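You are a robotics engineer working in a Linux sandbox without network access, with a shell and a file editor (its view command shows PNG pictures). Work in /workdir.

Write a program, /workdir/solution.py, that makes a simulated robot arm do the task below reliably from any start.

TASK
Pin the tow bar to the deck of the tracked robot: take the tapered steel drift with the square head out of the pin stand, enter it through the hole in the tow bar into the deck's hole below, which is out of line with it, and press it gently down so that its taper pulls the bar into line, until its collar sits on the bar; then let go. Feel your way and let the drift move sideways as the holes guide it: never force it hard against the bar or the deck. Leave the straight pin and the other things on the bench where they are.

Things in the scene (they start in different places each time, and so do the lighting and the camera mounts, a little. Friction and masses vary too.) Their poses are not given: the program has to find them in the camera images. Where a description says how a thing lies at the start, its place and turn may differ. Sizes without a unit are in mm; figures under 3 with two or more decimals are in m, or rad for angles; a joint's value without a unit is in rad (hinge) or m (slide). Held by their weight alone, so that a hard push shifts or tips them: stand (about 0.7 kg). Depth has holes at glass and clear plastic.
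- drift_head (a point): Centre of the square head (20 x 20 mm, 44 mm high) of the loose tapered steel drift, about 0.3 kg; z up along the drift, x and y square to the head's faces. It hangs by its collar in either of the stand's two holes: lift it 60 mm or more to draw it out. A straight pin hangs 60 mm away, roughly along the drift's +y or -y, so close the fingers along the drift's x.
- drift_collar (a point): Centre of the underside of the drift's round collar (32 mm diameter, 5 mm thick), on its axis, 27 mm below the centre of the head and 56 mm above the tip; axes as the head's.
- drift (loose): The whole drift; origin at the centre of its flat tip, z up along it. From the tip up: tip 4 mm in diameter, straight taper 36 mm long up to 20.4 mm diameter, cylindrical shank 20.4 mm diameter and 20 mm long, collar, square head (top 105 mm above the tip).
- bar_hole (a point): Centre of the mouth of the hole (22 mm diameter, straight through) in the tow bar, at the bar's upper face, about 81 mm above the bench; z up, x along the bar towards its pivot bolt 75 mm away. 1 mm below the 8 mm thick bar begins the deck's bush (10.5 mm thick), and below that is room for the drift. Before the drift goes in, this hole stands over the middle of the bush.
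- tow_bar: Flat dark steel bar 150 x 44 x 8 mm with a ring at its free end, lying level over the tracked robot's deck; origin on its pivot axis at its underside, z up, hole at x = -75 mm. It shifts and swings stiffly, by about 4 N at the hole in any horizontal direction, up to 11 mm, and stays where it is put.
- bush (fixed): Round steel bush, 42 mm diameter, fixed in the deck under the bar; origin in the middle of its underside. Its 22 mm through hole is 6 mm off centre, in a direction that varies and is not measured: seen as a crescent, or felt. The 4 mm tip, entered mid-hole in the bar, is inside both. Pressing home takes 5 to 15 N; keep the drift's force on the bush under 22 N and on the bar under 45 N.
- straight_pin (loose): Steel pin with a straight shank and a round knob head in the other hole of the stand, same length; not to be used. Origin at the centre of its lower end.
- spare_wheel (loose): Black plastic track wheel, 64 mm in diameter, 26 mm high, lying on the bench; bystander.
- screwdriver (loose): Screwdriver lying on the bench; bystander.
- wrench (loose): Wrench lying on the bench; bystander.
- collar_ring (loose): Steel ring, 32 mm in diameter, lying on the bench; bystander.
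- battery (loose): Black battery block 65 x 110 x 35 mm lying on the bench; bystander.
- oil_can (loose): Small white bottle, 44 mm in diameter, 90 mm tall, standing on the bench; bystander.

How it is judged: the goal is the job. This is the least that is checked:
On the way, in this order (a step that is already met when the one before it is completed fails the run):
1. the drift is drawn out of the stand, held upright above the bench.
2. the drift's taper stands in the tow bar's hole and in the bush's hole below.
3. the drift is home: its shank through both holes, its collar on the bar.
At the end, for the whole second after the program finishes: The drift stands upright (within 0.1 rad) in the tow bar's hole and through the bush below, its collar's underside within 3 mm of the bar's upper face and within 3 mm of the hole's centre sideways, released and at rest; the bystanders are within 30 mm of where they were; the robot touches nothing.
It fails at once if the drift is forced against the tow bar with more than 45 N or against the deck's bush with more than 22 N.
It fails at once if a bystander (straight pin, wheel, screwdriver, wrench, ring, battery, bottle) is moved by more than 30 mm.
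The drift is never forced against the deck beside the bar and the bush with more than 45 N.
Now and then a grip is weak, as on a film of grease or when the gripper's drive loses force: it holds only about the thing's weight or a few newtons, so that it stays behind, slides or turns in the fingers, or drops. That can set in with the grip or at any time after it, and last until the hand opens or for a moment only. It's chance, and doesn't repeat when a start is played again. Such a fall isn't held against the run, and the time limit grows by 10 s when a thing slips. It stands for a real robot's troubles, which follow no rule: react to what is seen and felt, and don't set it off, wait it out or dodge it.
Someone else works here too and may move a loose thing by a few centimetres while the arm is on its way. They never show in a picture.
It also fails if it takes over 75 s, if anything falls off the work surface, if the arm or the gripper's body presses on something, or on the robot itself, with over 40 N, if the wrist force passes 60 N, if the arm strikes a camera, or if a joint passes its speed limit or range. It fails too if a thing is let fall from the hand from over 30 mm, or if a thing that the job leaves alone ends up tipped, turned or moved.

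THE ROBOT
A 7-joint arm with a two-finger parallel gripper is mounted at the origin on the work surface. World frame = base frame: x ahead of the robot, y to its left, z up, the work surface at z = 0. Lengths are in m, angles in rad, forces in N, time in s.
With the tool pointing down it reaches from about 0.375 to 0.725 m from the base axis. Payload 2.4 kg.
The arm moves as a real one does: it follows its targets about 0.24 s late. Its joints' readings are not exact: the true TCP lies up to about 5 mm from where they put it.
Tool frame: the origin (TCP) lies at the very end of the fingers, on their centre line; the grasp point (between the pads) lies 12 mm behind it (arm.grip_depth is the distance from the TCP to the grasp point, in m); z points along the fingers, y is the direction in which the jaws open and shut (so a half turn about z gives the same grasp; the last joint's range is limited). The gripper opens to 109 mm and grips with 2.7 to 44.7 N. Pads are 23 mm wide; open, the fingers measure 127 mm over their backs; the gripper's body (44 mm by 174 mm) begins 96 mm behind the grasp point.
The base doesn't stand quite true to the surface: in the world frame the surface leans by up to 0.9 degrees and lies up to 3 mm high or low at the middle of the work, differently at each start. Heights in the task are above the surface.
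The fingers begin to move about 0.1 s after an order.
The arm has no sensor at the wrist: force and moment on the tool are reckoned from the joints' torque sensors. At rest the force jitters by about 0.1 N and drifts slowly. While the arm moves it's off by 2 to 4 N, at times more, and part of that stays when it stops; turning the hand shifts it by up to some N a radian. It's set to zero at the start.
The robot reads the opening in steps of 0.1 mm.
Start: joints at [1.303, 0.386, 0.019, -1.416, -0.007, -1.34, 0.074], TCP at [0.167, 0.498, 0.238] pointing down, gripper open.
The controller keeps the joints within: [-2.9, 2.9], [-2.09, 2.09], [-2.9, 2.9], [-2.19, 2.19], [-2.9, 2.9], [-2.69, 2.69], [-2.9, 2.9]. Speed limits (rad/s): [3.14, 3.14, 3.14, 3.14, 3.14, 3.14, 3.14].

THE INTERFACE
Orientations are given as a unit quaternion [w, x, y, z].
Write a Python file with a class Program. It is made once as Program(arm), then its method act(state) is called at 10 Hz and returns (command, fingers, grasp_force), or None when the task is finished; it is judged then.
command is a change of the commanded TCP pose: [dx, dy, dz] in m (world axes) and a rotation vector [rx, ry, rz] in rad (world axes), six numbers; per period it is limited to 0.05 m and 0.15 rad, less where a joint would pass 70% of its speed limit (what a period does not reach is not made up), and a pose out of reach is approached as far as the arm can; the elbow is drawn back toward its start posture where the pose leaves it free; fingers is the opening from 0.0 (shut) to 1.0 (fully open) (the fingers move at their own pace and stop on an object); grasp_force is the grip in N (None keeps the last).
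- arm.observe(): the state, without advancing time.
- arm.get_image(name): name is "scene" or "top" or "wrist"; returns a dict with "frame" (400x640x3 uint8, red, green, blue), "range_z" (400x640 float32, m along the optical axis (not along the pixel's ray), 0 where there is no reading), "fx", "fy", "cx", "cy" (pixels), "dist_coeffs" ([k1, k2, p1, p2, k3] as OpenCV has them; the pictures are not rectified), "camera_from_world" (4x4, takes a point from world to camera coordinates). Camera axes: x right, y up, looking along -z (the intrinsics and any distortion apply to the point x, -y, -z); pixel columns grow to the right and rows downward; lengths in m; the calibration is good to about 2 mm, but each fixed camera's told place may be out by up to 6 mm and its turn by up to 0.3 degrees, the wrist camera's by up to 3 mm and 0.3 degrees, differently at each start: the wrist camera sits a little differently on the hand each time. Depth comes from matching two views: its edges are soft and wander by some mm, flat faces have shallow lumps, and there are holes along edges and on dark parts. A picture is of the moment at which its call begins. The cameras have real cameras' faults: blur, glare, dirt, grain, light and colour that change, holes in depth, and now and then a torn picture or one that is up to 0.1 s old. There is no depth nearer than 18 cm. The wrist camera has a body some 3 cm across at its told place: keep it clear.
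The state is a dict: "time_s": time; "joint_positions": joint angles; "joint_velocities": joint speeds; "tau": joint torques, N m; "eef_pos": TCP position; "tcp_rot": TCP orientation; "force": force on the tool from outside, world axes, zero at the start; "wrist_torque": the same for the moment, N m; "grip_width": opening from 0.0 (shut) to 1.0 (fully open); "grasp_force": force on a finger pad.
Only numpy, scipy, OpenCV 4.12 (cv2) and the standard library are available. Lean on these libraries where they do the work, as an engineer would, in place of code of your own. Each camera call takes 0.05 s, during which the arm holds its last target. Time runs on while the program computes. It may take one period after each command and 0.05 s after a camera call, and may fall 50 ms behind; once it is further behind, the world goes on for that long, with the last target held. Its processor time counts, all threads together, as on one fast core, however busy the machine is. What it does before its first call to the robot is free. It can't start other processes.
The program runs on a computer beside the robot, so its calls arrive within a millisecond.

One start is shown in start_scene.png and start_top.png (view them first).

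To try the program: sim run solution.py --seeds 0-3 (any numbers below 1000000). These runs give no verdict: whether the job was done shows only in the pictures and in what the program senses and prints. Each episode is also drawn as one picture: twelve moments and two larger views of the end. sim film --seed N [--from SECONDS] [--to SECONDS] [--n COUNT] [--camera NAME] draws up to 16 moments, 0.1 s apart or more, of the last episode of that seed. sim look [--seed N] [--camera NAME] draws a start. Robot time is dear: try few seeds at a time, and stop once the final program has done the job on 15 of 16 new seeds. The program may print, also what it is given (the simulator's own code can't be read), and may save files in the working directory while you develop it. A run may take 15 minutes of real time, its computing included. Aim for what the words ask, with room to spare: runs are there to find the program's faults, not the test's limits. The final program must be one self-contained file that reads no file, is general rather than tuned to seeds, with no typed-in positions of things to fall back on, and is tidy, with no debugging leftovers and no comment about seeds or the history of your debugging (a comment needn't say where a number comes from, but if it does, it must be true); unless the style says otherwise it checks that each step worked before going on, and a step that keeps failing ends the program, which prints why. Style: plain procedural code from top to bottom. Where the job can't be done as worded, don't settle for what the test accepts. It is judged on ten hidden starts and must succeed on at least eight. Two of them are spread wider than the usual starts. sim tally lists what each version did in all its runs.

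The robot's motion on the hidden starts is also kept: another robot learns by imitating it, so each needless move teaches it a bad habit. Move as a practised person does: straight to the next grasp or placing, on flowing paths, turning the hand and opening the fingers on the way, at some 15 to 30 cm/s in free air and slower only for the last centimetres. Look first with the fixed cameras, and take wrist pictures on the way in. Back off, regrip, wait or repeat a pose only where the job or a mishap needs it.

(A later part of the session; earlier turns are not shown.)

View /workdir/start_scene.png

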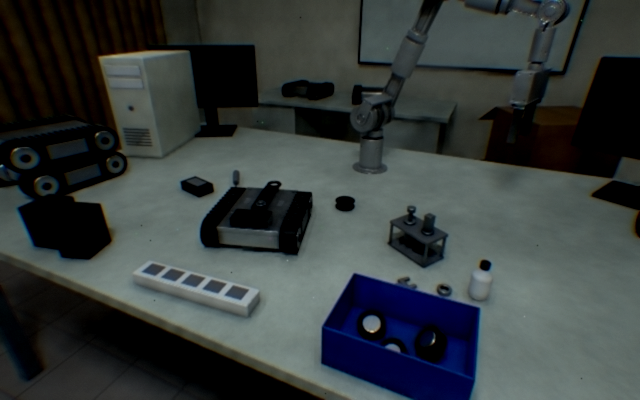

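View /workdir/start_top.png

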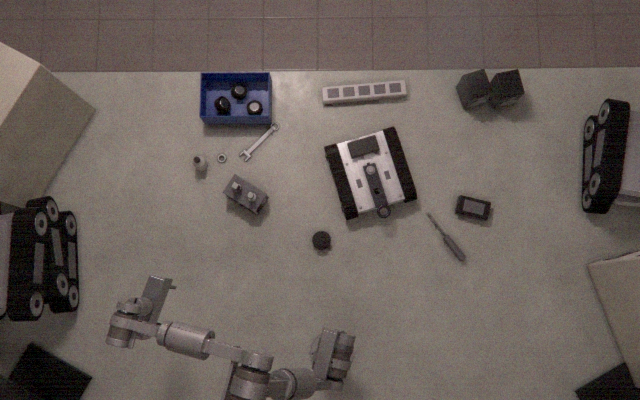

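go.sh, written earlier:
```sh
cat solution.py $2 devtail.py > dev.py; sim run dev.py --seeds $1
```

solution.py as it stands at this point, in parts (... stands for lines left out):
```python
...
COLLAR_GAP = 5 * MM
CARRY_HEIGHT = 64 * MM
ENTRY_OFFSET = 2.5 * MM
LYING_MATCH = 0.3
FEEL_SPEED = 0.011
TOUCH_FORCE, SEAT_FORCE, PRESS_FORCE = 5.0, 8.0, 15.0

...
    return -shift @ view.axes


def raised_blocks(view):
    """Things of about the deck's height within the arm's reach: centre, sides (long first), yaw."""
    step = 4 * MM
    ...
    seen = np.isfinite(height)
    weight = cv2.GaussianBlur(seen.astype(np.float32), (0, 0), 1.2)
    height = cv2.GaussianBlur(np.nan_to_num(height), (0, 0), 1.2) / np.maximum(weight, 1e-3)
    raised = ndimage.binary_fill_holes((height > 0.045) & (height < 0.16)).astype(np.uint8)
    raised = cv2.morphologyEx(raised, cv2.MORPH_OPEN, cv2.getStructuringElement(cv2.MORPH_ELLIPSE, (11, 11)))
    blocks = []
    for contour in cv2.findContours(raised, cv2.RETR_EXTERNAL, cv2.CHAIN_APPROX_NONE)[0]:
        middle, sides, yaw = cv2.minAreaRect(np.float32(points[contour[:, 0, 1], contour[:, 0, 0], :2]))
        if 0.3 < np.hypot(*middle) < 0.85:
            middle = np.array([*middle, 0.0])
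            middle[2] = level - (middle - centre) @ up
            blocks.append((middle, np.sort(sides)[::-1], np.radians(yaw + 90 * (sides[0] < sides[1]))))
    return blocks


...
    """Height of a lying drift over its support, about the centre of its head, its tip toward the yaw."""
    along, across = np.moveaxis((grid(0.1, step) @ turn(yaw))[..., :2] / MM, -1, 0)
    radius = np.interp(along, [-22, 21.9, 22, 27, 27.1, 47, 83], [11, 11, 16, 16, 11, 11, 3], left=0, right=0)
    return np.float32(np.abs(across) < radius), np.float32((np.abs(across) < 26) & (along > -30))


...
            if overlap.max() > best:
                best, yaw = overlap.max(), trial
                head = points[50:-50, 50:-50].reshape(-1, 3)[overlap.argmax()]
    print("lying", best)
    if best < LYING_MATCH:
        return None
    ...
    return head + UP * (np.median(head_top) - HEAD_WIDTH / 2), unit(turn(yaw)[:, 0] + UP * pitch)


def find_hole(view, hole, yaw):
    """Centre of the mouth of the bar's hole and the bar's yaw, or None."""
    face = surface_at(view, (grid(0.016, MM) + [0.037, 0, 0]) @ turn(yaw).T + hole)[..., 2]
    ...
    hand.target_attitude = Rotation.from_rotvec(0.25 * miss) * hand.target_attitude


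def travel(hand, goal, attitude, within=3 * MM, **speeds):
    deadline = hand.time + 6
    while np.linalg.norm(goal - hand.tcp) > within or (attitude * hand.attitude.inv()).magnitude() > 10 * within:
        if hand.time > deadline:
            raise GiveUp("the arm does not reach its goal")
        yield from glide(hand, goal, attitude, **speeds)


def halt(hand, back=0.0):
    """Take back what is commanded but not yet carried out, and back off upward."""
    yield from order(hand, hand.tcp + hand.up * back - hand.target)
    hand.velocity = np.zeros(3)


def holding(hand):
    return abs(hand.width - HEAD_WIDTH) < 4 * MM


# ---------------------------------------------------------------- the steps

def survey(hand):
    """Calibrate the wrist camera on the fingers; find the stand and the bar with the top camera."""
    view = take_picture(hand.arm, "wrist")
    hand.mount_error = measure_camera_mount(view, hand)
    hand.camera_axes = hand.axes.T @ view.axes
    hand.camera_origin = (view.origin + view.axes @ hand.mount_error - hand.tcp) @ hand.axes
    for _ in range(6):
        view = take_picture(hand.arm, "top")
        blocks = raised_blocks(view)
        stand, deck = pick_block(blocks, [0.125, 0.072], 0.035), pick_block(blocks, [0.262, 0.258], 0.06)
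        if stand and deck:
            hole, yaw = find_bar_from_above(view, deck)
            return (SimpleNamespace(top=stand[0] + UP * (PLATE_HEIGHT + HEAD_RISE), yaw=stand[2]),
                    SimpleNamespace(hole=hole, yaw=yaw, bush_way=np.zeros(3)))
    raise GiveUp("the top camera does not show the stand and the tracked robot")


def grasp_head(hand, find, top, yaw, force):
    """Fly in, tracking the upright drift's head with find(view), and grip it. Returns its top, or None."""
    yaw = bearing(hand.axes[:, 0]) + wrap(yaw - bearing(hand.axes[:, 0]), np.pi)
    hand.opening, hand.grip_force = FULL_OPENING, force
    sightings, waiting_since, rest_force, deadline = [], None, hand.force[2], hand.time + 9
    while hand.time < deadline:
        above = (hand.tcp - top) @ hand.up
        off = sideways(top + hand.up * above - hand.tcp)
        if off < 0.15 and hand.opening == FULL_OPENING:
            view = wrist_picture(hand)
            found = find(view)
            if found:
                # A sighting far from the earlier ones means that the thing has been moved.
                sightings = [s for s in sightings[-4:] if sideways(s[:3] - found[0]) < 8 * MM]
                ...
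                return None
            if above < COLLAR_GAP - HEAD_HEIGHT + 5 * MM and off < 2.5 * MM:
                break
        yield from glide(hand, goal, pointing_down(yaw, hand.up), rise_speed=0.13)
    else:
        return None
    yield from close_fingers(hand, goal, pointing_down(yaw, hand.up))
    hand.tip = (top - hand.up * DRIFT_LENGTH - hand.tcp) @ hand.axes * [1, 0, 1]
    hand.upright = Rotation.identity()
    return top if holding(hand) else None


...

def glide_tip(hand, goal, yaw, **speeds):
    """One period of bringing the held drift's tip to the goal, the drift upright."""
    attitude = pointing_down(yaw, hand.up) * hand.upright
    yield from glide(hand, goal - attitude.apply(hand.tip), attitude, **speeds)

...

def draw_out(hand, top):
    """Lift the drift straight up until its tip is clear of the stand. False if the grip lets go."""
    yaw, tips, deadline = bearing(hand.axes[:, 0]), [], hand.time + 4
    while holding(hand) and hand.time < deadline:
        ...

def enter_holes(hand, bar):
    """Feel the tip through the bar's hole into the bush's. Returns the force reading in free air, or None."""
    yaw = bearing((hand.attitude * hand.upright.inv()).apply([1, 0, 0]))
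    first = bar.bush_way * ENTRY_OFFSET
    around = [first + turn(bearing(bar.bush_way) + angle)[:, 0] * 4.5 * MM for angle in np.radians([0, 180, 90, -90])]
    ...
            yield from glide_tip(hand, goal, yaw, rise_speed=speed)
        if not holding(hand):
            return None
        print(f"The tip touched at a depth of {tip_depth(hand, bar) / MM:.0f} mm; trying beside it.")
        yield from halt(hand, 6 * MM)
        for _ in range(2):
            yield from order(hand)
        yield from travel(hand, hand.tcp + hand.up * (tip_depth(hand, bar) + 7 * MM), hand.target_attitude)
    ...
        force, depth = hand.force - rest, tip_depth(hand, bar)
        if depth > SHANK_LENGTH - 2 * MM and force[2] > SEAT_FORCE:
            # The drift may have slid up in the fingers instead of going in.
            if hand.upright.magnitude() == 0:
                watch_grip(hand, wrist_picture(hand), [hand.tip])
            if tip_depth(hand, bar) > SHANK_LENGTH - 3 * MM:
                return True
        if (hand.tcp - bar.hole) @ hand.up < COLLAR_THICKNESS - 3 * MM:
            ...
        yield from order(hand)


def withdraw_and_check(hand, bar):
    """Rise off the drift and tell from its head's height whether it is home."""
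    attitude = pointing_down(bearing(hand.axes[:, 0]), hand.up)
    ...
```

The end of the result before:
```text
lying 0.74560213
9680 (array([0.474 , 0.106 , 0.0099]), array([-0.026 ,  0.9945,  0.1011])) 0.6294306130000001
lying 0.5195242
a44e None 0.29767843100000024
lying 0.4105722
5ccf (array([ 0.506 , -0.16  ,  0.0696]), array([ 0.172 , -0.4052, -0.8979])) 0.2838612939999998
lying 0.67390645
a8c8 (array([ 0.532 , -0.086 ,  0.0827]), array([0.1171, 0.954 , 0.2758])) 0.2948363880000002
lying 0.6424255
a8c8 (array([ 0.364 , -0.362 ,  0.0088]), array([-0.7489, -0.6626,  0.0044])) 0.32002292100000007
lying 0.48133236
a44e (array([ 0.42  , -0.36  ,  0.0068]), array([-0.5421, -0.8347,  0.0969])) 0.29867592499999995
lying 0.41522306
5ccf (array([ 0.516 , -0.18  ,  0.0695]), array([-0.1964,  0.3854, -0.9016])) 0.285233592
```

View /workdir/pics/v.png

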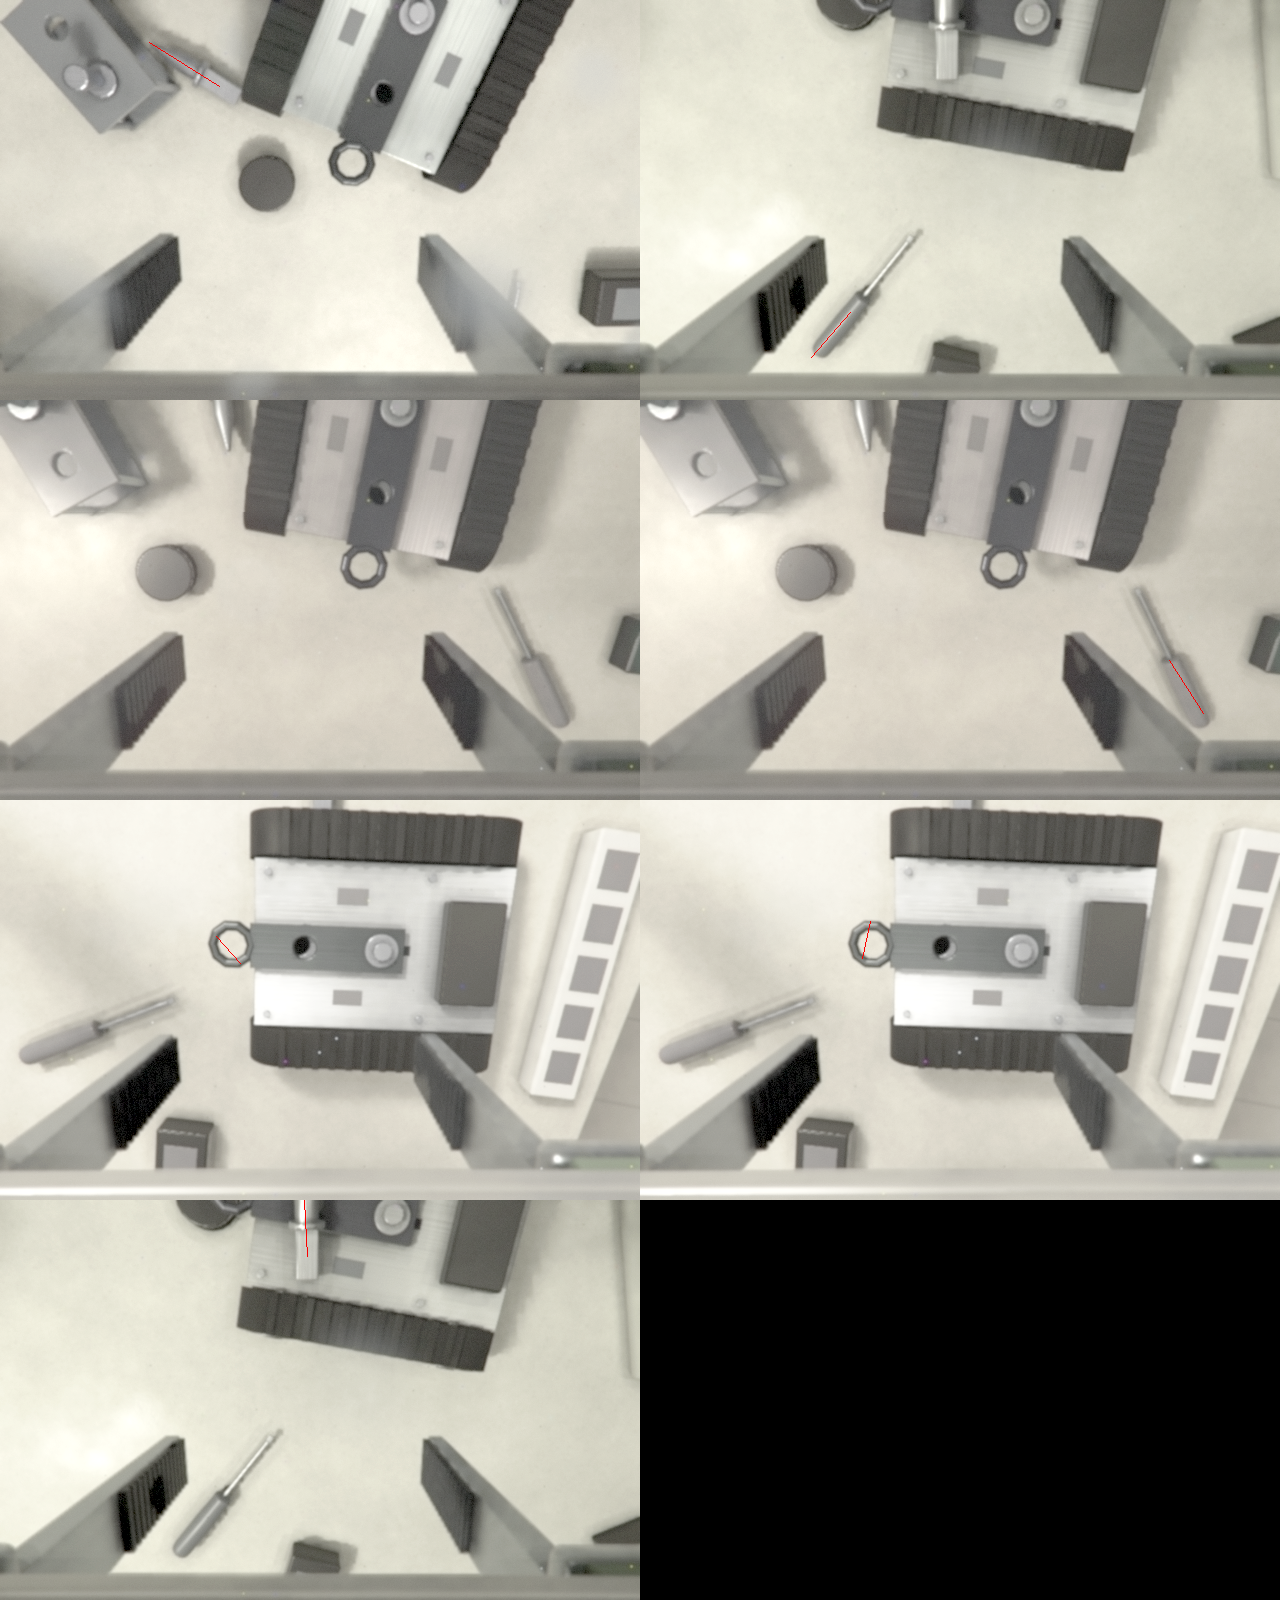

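```bash
cd /workdir; python3 - <<'E'
s=open('solution.py').read()
def rep(a,b):
    global s
    assert s.count(a)==1,(a,s.count(a));s=s.replace(a,b)
def between(a,b,new):
    global s
    i=s.index(a);j=s.index(b,i);s=s[:i]+new+s[j:]
rep("LYING_MATCH = 0.3\n","LEAN = np.radians(45)\n")
rep("(along > -30)","(along > -42)")
between('    print("lying", best)',"def find_hole(view",'''    if best < 0.5:
        return None
    along, across, _ = ((seen - head) @ turn(yaw)).T
    tops = [seen[(np.abs(along - at * MM) < 7 * MM) & (np.abs(across) < 4 * MM), 2] for at in (0, 24.5, 40)]
    if min(map(len, tops)) < 10:
        return None
    head_top, collar_top, shank_top = np.median(tops[0]), np.percentile(tops[1], 85), np.median(tops[2])
    pitch = (shank_top - head_top) / (40 * MM)
    print("lying", best, head, yaw, pitch, collar_top - head_top - pitch * 24.5 * MM)
    if abs(pitch) > 0.5 or collar_top - head_top - pitch * 24.5 * MM < 2 * MM:
        return None
    return head + UP * (head_top - HEAD_WIDTH / 2), unit(turn(yaw)[:, 0] + UP * pitch)


def find_clear_spot(view, near):
    """A bare piece of bench within reach, with room for the leaning hand, in the top camera's picture."""
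    step = 4 * MM
    points, height = height_map(view, 0.0)
    shade = cv2.GaussianBlur(shade_at(view, points), (0, 0), 1.0)
    usual = cv2.medianBlur(np.uint8(np.clip(shade * 128, 0, 255)), 41) / 128
    room = np.minimum(ndimage.distance_transform_edt(np.abs(shade - usual) < 0.08 * usual) * step - 0.09,
                      ndimage.distance_transform_edt(height < 0.045) * step - 0.18)
    worth = np.minimum(room, 0) - 0.02 * np.linalg.norm(points - near, axis=-1)
    reach = np.linalg.norm(points[..., :2], axis=-1)
    worth[(reach < 0.4) | (reach > 0.5)] = -np.inf
    return points.reshape(-1, 3)[worth.argmax()]


''')
between("def raised_blocks","    raised = ndimage.binary_fill",'''def height_map(view, lift):
    """Points every 4 mm at a lift above the bench before the arm, and the height of what is seen there."""
    centre = np.array([0.5, 0.0, 0.0])
    centre[2], up = bench_plane(view, centre, 0.35)
    points = grid(0.7, 4 * MM)[70:290]
    points = centre + points + UP * (lift - points @ up)[..., None]
    height = ((surface_at(view, points) - centre) @ up).astype(np.float32)
    weight = cv2.GaussianBlur(np.isfinite(height).astype(np.float32), (0, 0), 1.2)
    return points, cv2.GaussianBlur(np.nan_to_num(height), (0, 0), 1.2) / np.maximum(weight, 1e-3)


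def raised_blocks(view):
    """Things of about the deck's height within the arm's reach: centre on the bench, sides (long first), yaw."""
    points, height = height_map(view, BAR_HEIGHT)
''')
between("        middle, sides, yaw = cv2.minAreaRect","    return blocks",'''        rim = points[contour[:, 0, 1], contour[:, 0, 0]]
        middle, sides, yaw = cv2.minAreaRect(np.float32(rim[:, :2]))
        if 0.3 < np.hypot(*middle) < 0.85:
            blocks.append((np.array([*middle, rim[:, 2].mean() - BAR_HEIGHT]), np.sort(sides)[::-1],
                           np.radians(yaw + 90 * (sides[0] < sides[1]))))
''')
between("def travel(","def halt(",'''def travel(hand, goal, attitude, within=3 * MM, **speeds):
    """Go to a pose through free air, round the arm's base if it is far."""
    deadline = hand.time + 8
    while np.linalg.norm(goal - hand.tcp) > within or (attitude * hand.attitude.inv()).magnitude() > 10 * within:
        if hand.time > deadline:
            raise GiveUp("the arm does not reach its goal")
        swing = wrap(bearing(goal) - bearing(hand.target))
        short = Rotation.from_rotvec(UP * (np.clip(swing, -0.5, 0.5) - swing))
        yield from glide(hand, short.apply(goal), short * attitude, **speeds)


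def rise_to(hand, height):
    if hand.tcp[2] < height - 0.02:
        yield from travel(hand, np.array([*hand.tcp[:2], height]), hand.target_attitude, 0.03)


def feel_toward(hand, goal, limit):
    """Move slowly to the goal, or until something pushes back. True if the goal is reached."""
    attitude, rest, start, deadline = hand.target_attitude, hand.force, hand.tcp, hand.time + 8
    way, length = unit(goal - start), np.linalg.norm(goal - start)
    while (goal - hand.tcp) @ way > MM and hand.time < deadline:
        if (hand.force - rest) @ -way > limit:
            yield from halt(hand, MM)
            return False
        done = (hand.target - start) @ way
        speed = np.interp(length - done, [0.015, 0.04], [0.02, 0.06])
        yield from glide(hand, start + way * min(done + 0.1 * speed, length), attitude)
    return True


''')
rep("    hand.upright = Rotation.identity()\n","")
rep("pointing_down(yaw, hand.up) * hand.upright","pointing_down(yaw, hand.up)")
rep("bearing((hand.attitude * hand.upright.inv()).apply([1, 0, 0]))","bearing(hand.axes[:, 0])")
rep("""            if hand.upright.magnitude() == 0:
                watch_grip(hand, wrist_picture(hand), [hand.tip])
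""","""            watch_grip(hand, wrist_picture(hand), [hand.tip])
""")
rep("""        print(f"The tip touched at a depth of {tip_depth(hand, bar) / MM:.0f} mm; trying beside it.")
        yield from halt(hand, 6 * MM)
""","""        yield from halt(hand, 3 * MM)
        tip = find_tip_in_hand(wrist_picture(hand), hand)
        if tip is None or tip[2] - hand.tip[2] > BUSH_TOP + 6 * MM - depth:
            print("The drift has slid down into the hole.")
            return None
        hand.tip[2] = tip[2]
        print(f"The tip touched at a depth of {depth / MM:.0f} mm; trying beside it.")
""")
rep("""            return (SimpleNamespace(top=stand[0] + UP * (PLATE_HEIGHT + HEAD_RISE), yaw=stand[2]),
                    SimpleNamespace(hole=hole, yaw=yaw, bush_way=np.zeros(3)))""","""            return (SimpleNamespace(top=stand[0] + UP * (PLATE_HEIGHT + HEAD_RISE), yaw=stand[2]),
                    SimpleNamespace(hole=hole, yaw=yaw, bush_way=np.zeros(3)), view)""")
between("def withdraw_and_check","class Program",'''def withdraw_and_look(hand, bar):
    """Rise off the drift and tell from its head's height where it is: "home", "hole" or "fallen"."""
    attitude = hand.target_attitude
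    goal = hand.tcp + hand.up * (0.105 - (hand.tcp - bar.hole) @ hand.up)
    place, looks = "fallen", 0
    while looks < 6:
        height = (hand.tcp - bar.hole) @ hand.up
        if height > 0.015:
            hand.opening = FULL_OPENING
        if height > 0.085:
            found = find_drift_in_hole(wrist_picture(hand), bar.hole, 0.0)
            print('check', found and found[0] - bar.hole)
            if found and abs(found[0][2] - bar.hole[2] - HEAD_RISE) < 2.8 * MM:
                return "home"
            place, looks = "hole" if found else place, looks + 1
            if looks == 2:
                goal = goal + hand.up * 0.04
        yield from glide(hand, goal, attitude)
    return place


# ---------------------------------------------------------------- after a fall

def look_for_lying(hand, centre, height, yaw, half):
    """Put the camera over the centre and look for the lying drift: head centre and direction, or None."""
    hand.opening = FULL_OPENING
    goal = np.array([*centre[:2], height]) - turn(yaw)[:, 0] * 0.035
    goal[:2] *= np.clip(sideways(goal), 0.38, 0.68) / sideways(goal)
    yield from travel(hand, goal, pointing_down(yaw), 6 * MM)
    for _ in range(2):
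        yield from order(hand)
        found = find_lying_drift(wrist_picture(hand), centre, half)
        if found:
            return found
    return None


def grasp_lying(hand, head, axis, yaw, lean):
    """Grip the lying drift's head, the fingers leaning toward the tool's x. True if it is in the hand."""
    attitude = pointing_down(yaw) * Rotation.from_euler("y", lean)
    along_fingers = attitude.apply(UP)
    goal = head + along_fingers * (2 * MM if lean else 7 * MM)
    hand.opening, hand.grip_force = 0.042, GRIP_FORCE
    yield from travel(hand, goal + UP * 0.1, attitude, 0.02)
    yield from travel(hand, goal + UP * 0.03, attitude, 2 * MM)
    yield from feel_toward(hand, goal, 7.0)
    yield from close_fingers(hand, hand.tcp, attitude)
    hand.head, hand.drift_axis = (head - hand.tcp) @ hand.axes * [1, 0, 1], axis @ hand.axes * [1, 0, 1]
    print("lying grasp", hand.time, hand.width, hand.head, hand.drift_axis)
    return holding(hand)


def lay_down(hand, spot):
    """Lay the drift on the spot, square to the arm. Returns the yaw from head to tip, or None if it is lost."""
    yaw = bearing(spot) + np.copysign(np.pi / 2, wrap(bearing(hand.axes[:, 0]) - bearing(hand.tcp)))
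    yield from rise_to(hand, 0.17)
    yield from travel(hand, spot + UP * 0.17, pointing_down(yaw), 0.04)
    yield from travel(hand, spot + UP * 0.04, pointing_down(yaw))
    if not holding(hand):
        return None
    yield from feel_toward(hand, spot - UP * 0.01, 5.0)
    yield from let_go(hand)
    return bearing(hand.axes @ hand.drift_axis)


def hang_in_stand(hand, stand):
    """Turn the drift upright with the leaning hand and hang it back in its hole in the stand."""
    yaw = bearing(stand.top) + np.copysign(1.75, wrap(bearing(hand.axes[:, 0]) - bearing(hand.tcp)))
    attitude = pointing_down(yaw) * Rotation.from_euler("y", -np.arctan2(hand.drift_axis[0], hand.drift_axis[2]))
    seated = stand.top - UP * HEAD_HEIGHT / 2 - attitude.apply(hand.head)
    yield from rise_to(hand, 0.2)
    yield from travel(hand, seated + UP * 0.13, attitude, 0.02)
    if holding(hand):
        yield from travel(hand, seated + UP * (SHANK_LENGTH + 0.01), attitude, 1.5 * MM)
        ok = yield from feel_toward(hand, seated + UP * 8 * MM, 8.0)
        print("hung", hand.time, ok, hand.tcp - seated, hand.force)
        yield from let_go(hand)
        yield from travel(hand, hand.tcp + UP * 0.07 - hand.axes[:, 2] * 0.02, attitude, 0.02)
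        stand.yaw += wrap(yaw - stand.yaw, np.pi / 2)
        hand.opening = FULL_OPENING
        yield from travel(hand, stand.top + UP * 0.09, pointing_down(stand.yaw), 0.02)


def recover_fallen(hand, stand, overview):
    """Find the lying drift and hang it back in the stand. True if there is reason to look for it there."""
    last = hand.tcp + unit(stand.top - hand.tcp) * min(0.1, sideways(stand.top - hand.tcp) / 2)
    yield from rise_to(hand, 0.2)
    for ahead, left in ((0, 0), (0.14, 0), (-0.14, 0), (0, 0.2), (0, -0.2)):
        centre = last + turn(bearing(last)) @ [ahead, left, 0]
        found = yield from look_for_lying(hand, centre, 0.3, bearing(centre), 0.18)
        if found:
            break
    else:
        raise GiveUp("the fallen drift is nowhere to be seen")
    head, axis = found
    yaw = bearing(head) + wrap(bearing(axis) - bearing(head), np.pi)
    head, axis = (yield from look_for_lying(hand, head + axis * 0.03, head[2] + 0.17, yaw, 0.06)) or found
    if not (yield from grasp_lying(hand, head, axis, yaw + wrap(bearing(axis) - yaw, np.pi), 0.0)):
        return False
    # Where it fell there is seldom room for a leaning hand, so it is first moved to a clear spot.
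    spot = find_clear_spot(overview, head)
    print("spot", spot)
    yaw = yield from lay_down(hand, spot)
    if yaw is None:
        return False
    yield from rise_to(hand, 0.08)
    found = yield from look_for_lying(hand, spot + turn(yaw)[:, 0] * 0.03, 0.15, bearing(hand.axes[:, 0]), 0.06)
    if not found or not (yield from grasp_lying(hand, *found, bearing(found[1]), LEAN)):
        return False
    yield from hang_in_stand(hand, stand)
    return sideways(hand.tcp - stand.top) < 0.03


# ---------------------------------------------------------------- the job

def job(arm):
    hand = new_hand(arm)
    stand, bar, overview = survey(hand)
    place = "stand"
    for _ in range(8):
        rest = None
        if place == "fallen":
            if (yield from recover_fallen(hand, stand, overview)):
                place = "stand"
            else:
                yield from let_go(hand)
            continue
        if place == "stand":
            top = yield from grasp_head(hand, find_drift_in_stand, stand.top, stand.yaw, GRIP_FORCE)
            print(hand.time, 'grasp', top, hand.width)
            if top is not None:
                stand.top = top
                if (yield from draw_out(hand, top)) and (yield from carry_to_hole(hand, bar)):
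                    rest = yield from enter_holes(hand, bar)
        else:
            top = yield from grasp_head(hand, lambda view, _, yaw: find_drift_in_hole(view, bar.hole, yaw),
                                        bar.hole + UP * 0.07, bearing(hand.axes[:, 0]), LIGHT_GRIP_FORCE)
            print(hand.time, 'grasp', top, hand.width)
            rest = None if top is None else hand.force
        if rest is not None:
            yield from press_home(hand, bar, rest)

        if sideways(hand.tcp - bar.hole) < 0.03:
            yield from let_go(hand)
            place = yield from withdraw_and_look(hand, bar)
        elif sideways(hand.tcp - stand.top) < 0.08:
            place = yield from look_at_stand(hand, stand)
        else:
            place = "fallen"
        if place == "home":
            print("The drift is home.")
            return
        print(f"The drift is not home ({place}); trying again.", hand.time)
    raise GiveUp("the drift is not home after eight tries")


''')
rep("""# ---------------------------------------------------------------- after a fall
""",'''def look_at_stand(hand, stand):
    """After a failed grip at the stand, open the hand and tell where the drift is: "stand" or "fallen"."""
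    if holding(hand):
        yield from let_go(hand)
    hand.opening = FULL_OPENING
    attitude, yaw = hand.target_attitude, bearing(hand.axes[:, 0])
    yield from rise_to(hand, stand.top[2] + 0.04)
    for look in range(16):
        found = find_drift_in_stand(wrist_picture(hand), stand.top, yaw)
        if found:
            stand.top, stand.yaw = found
            return "stand"
        yield from glide(hand, stand.top + UP * 0.04 + (UP - hand.axes[:, 0]) * 0.05 * (look > 7), attitude)
    return "fallen"


# ---------------------------------------------------------------- after a fall
''')
rep("""    hand.opening, hand.grip_force = FULL_OPENING, force
""","""    hand.opening, hand.grip_force, first_yaw = FULL_OPENING, force, yaw
""")
rep("found = find(view)\n","found = find(view, top, first_yaw)\n")
rep("find(view), and","find(view, top, yaw), and")
open('solution.py','w').write(s)
E
bash go.sh 8-11 inj_drop.py > out.txt; grep -v " d [1-5]" out.txt | grep -v " hole \["
```

```text
seed 8: stopped at 51.58 s: the arm or the gripper's body pressed on something with over 40 N (51.58 s, 2.15 s of it while the program computed)
  peaks (forces smoothed over 0.04 s; joint_speed as a share of its limit): {'wrist_N': 30.54, 'joint_speed': 0.5}
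  printed:
    3.3083 grasp [0.445  0.2415 0.1192] 0.019983333333333336
    INJECT drop 5.0083 [0.5239 0.0679 0.2157]
    check None
    check None
    check None
    check None
    check None
    check None
    The drift is not home (fallen); trying again. 7.0083
    lying 0.68043077 [ 0.5801 -0.1029  0.    ] 1.8675022996339325 0.040211637542557355 0.003990743621980506
    lying 0.7175983 [ 0.5793 -0.0983  0.    ] 1.8675022996339325 0.012968312121131031 0.00437138388888404
    lying grasp 13.9333 0.026402222222222223 [ 0.      0.     -0.0074] [-0.9999 -0.     -0.0127]
    lying 0.67274255 [ 0.5783 -0.0997  0.    ] 1.8675022996339325 0.03168457473195635 0.003968336565657709
    lying 0.70605665 [ 0.5776 -0.099   0.    ] 1.8413223608540177 0.009927118589460326 0.00416661760840129
    lying grasp 22.8 0.02628111111111111 [-0.0003  0.     -0.0068] [-0.9999 -0.     -0.0113]
    lying 0.66877174 [ 0.5748 -0.1003  0.    ] 1.8413223608540177 0.05362632220323668 0.004097259020619862
    lying 0.6903771 [ 0.5748 -0.0995  0.    ] 1.8413223608540177 0.039662138830205 0.004038907559697244
    lying grasp 31.6583 0.02519111111111111 [-0.0002  0.     -0.0068] [-0.9992 -0.     -0.0406]
    lying 0.6847013 [ 0.5689 -0.1005  0.    ] 1.8238690683340744 0.1194324980768352 0.004005662273029719
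    lying 0.68476033 [ 0.5715 -0.1017  0.    ] 1.8500490071139892 0.1235031102828868 0.00482191515284335
    lying grasp 40.7167 0.020588888888888893 [ 0.      0.     -0.0069] [-0.9925 -0.     -0.1223]
    spot [ 0.372  -0.196   0.0044]
    lying 0.8062705 [ 0.3719 -0.1974  0.    ] 1.0995574287564276 0.11683019404325895 0.004975528195059604
seed 9: stopped at 32.47 s: the arm or the gripper's body pressed on something with over 40 N (32.47 s, 1.43 s of it while the program computed)
  peaks (forces smoothed over 0.04 s; joint_speed as a share of its limit): {'wrist_N': 34.22, 'joint_speed': 0.51}
  printed:
    3.6583 grasp [0.4424 0.1867 0.1167] 0.019862222222222222
    INJECT drop 5.2083 [0.4926 0.048  0.2138]
    check None
    check None
    check None
    check None
    check None
    check None
    The drift is not home (fallen); trying again. 7.2083
    lying 0.735438 [ 0.4499 -0.2294  0.    ] 2.417281014012146 0.10523116810424865 0.004462448725309059
    lying 0.77483 [ 0.4516 -0.2257  0.    ] 2.417281014012146 0.12589514725404108 0.00454512744583597
    lying grasp 20.7167 0.019862222222222222 [ 0.0001 -0.     -0.007 ] [-0.9923 -0.     -0.1242]
    spot [ 0.34   -0.252   0.0067]
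    lying 0.79928917 [ 0.3377 -0.2558  0.    ] 0.9512044423369096 0.11247372759675411 0.005427157183293905
seed 10: ran (20.27 s, 0.68 s of it while the program computed)
  peaks (forces smoothed over 0.04 s; joint_speed as a share of its limit): {'wrist_N': 38.14, 'joint_speed': 0.46}
  printed:
    3.9 grasp [0.5413 0.1882 0.1227] 0.019862222222222222
    INJECT drop 5.15 [0.5567 0.1216 0.2041]
    The drift is not home (fallen); trying again. 5.75
    lying 0.7043006 [ 0.524  -0.0089  0.    ] 1.0995574287564276 0.12526783562885613 0.004536677544880116
    lying 0.77093434 [ 0.5236 -0.0104  0.    ] 1.0733774899765125 0.10977902374346843 0.004938734504638744
    Stopped: the arm does not reach its goal
    saved run 1d64 t 18.975
seed 11: stopped at 16.25 s: the force at the wrist passed 60 N (16.25 s, 0.63 s of it while the program computed)
  peaks (forces smoothed over 0.04 s; joint_speed as a share of its limit): {'wrist_N': 60.03, 'joint_speed': 0.46}
  printed:
    3.5083 grasp [0.4032 0.2249 0.1159] 0.019862222222222222
    INJECT drop 4.6083 [0.4187 0.1979 0.1953]
    The drift is not home (fallen); trying again. 5.2083
    lying 0.7396695 [0.4974 0.0526 0.    ] 2.0943951023931953 0.11776843434454648 0.0045648533173054725
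    lying 0.7679952 [0.4965 0.0544 0.    ] 2.0420352248333655 0.11976057818640987 0.00501561020646898
seed 8 drawn, picture: /workdir/pics/film_31_8.png
seed 9 drawn, picture: /workdir/pics/film_31_9.png
seed 10 drawn, picture: /workdir/pics/film_31_10.png
seed 11 drawn, picture: /workdir/pics/film_31_11.png
4 run
```

View /workdir/pics/film_31_8.png

View /workdir/pics/film_31_9.png

View /workdir/pics/film_31_10.png

View /workdir/pics/film_31_11.png

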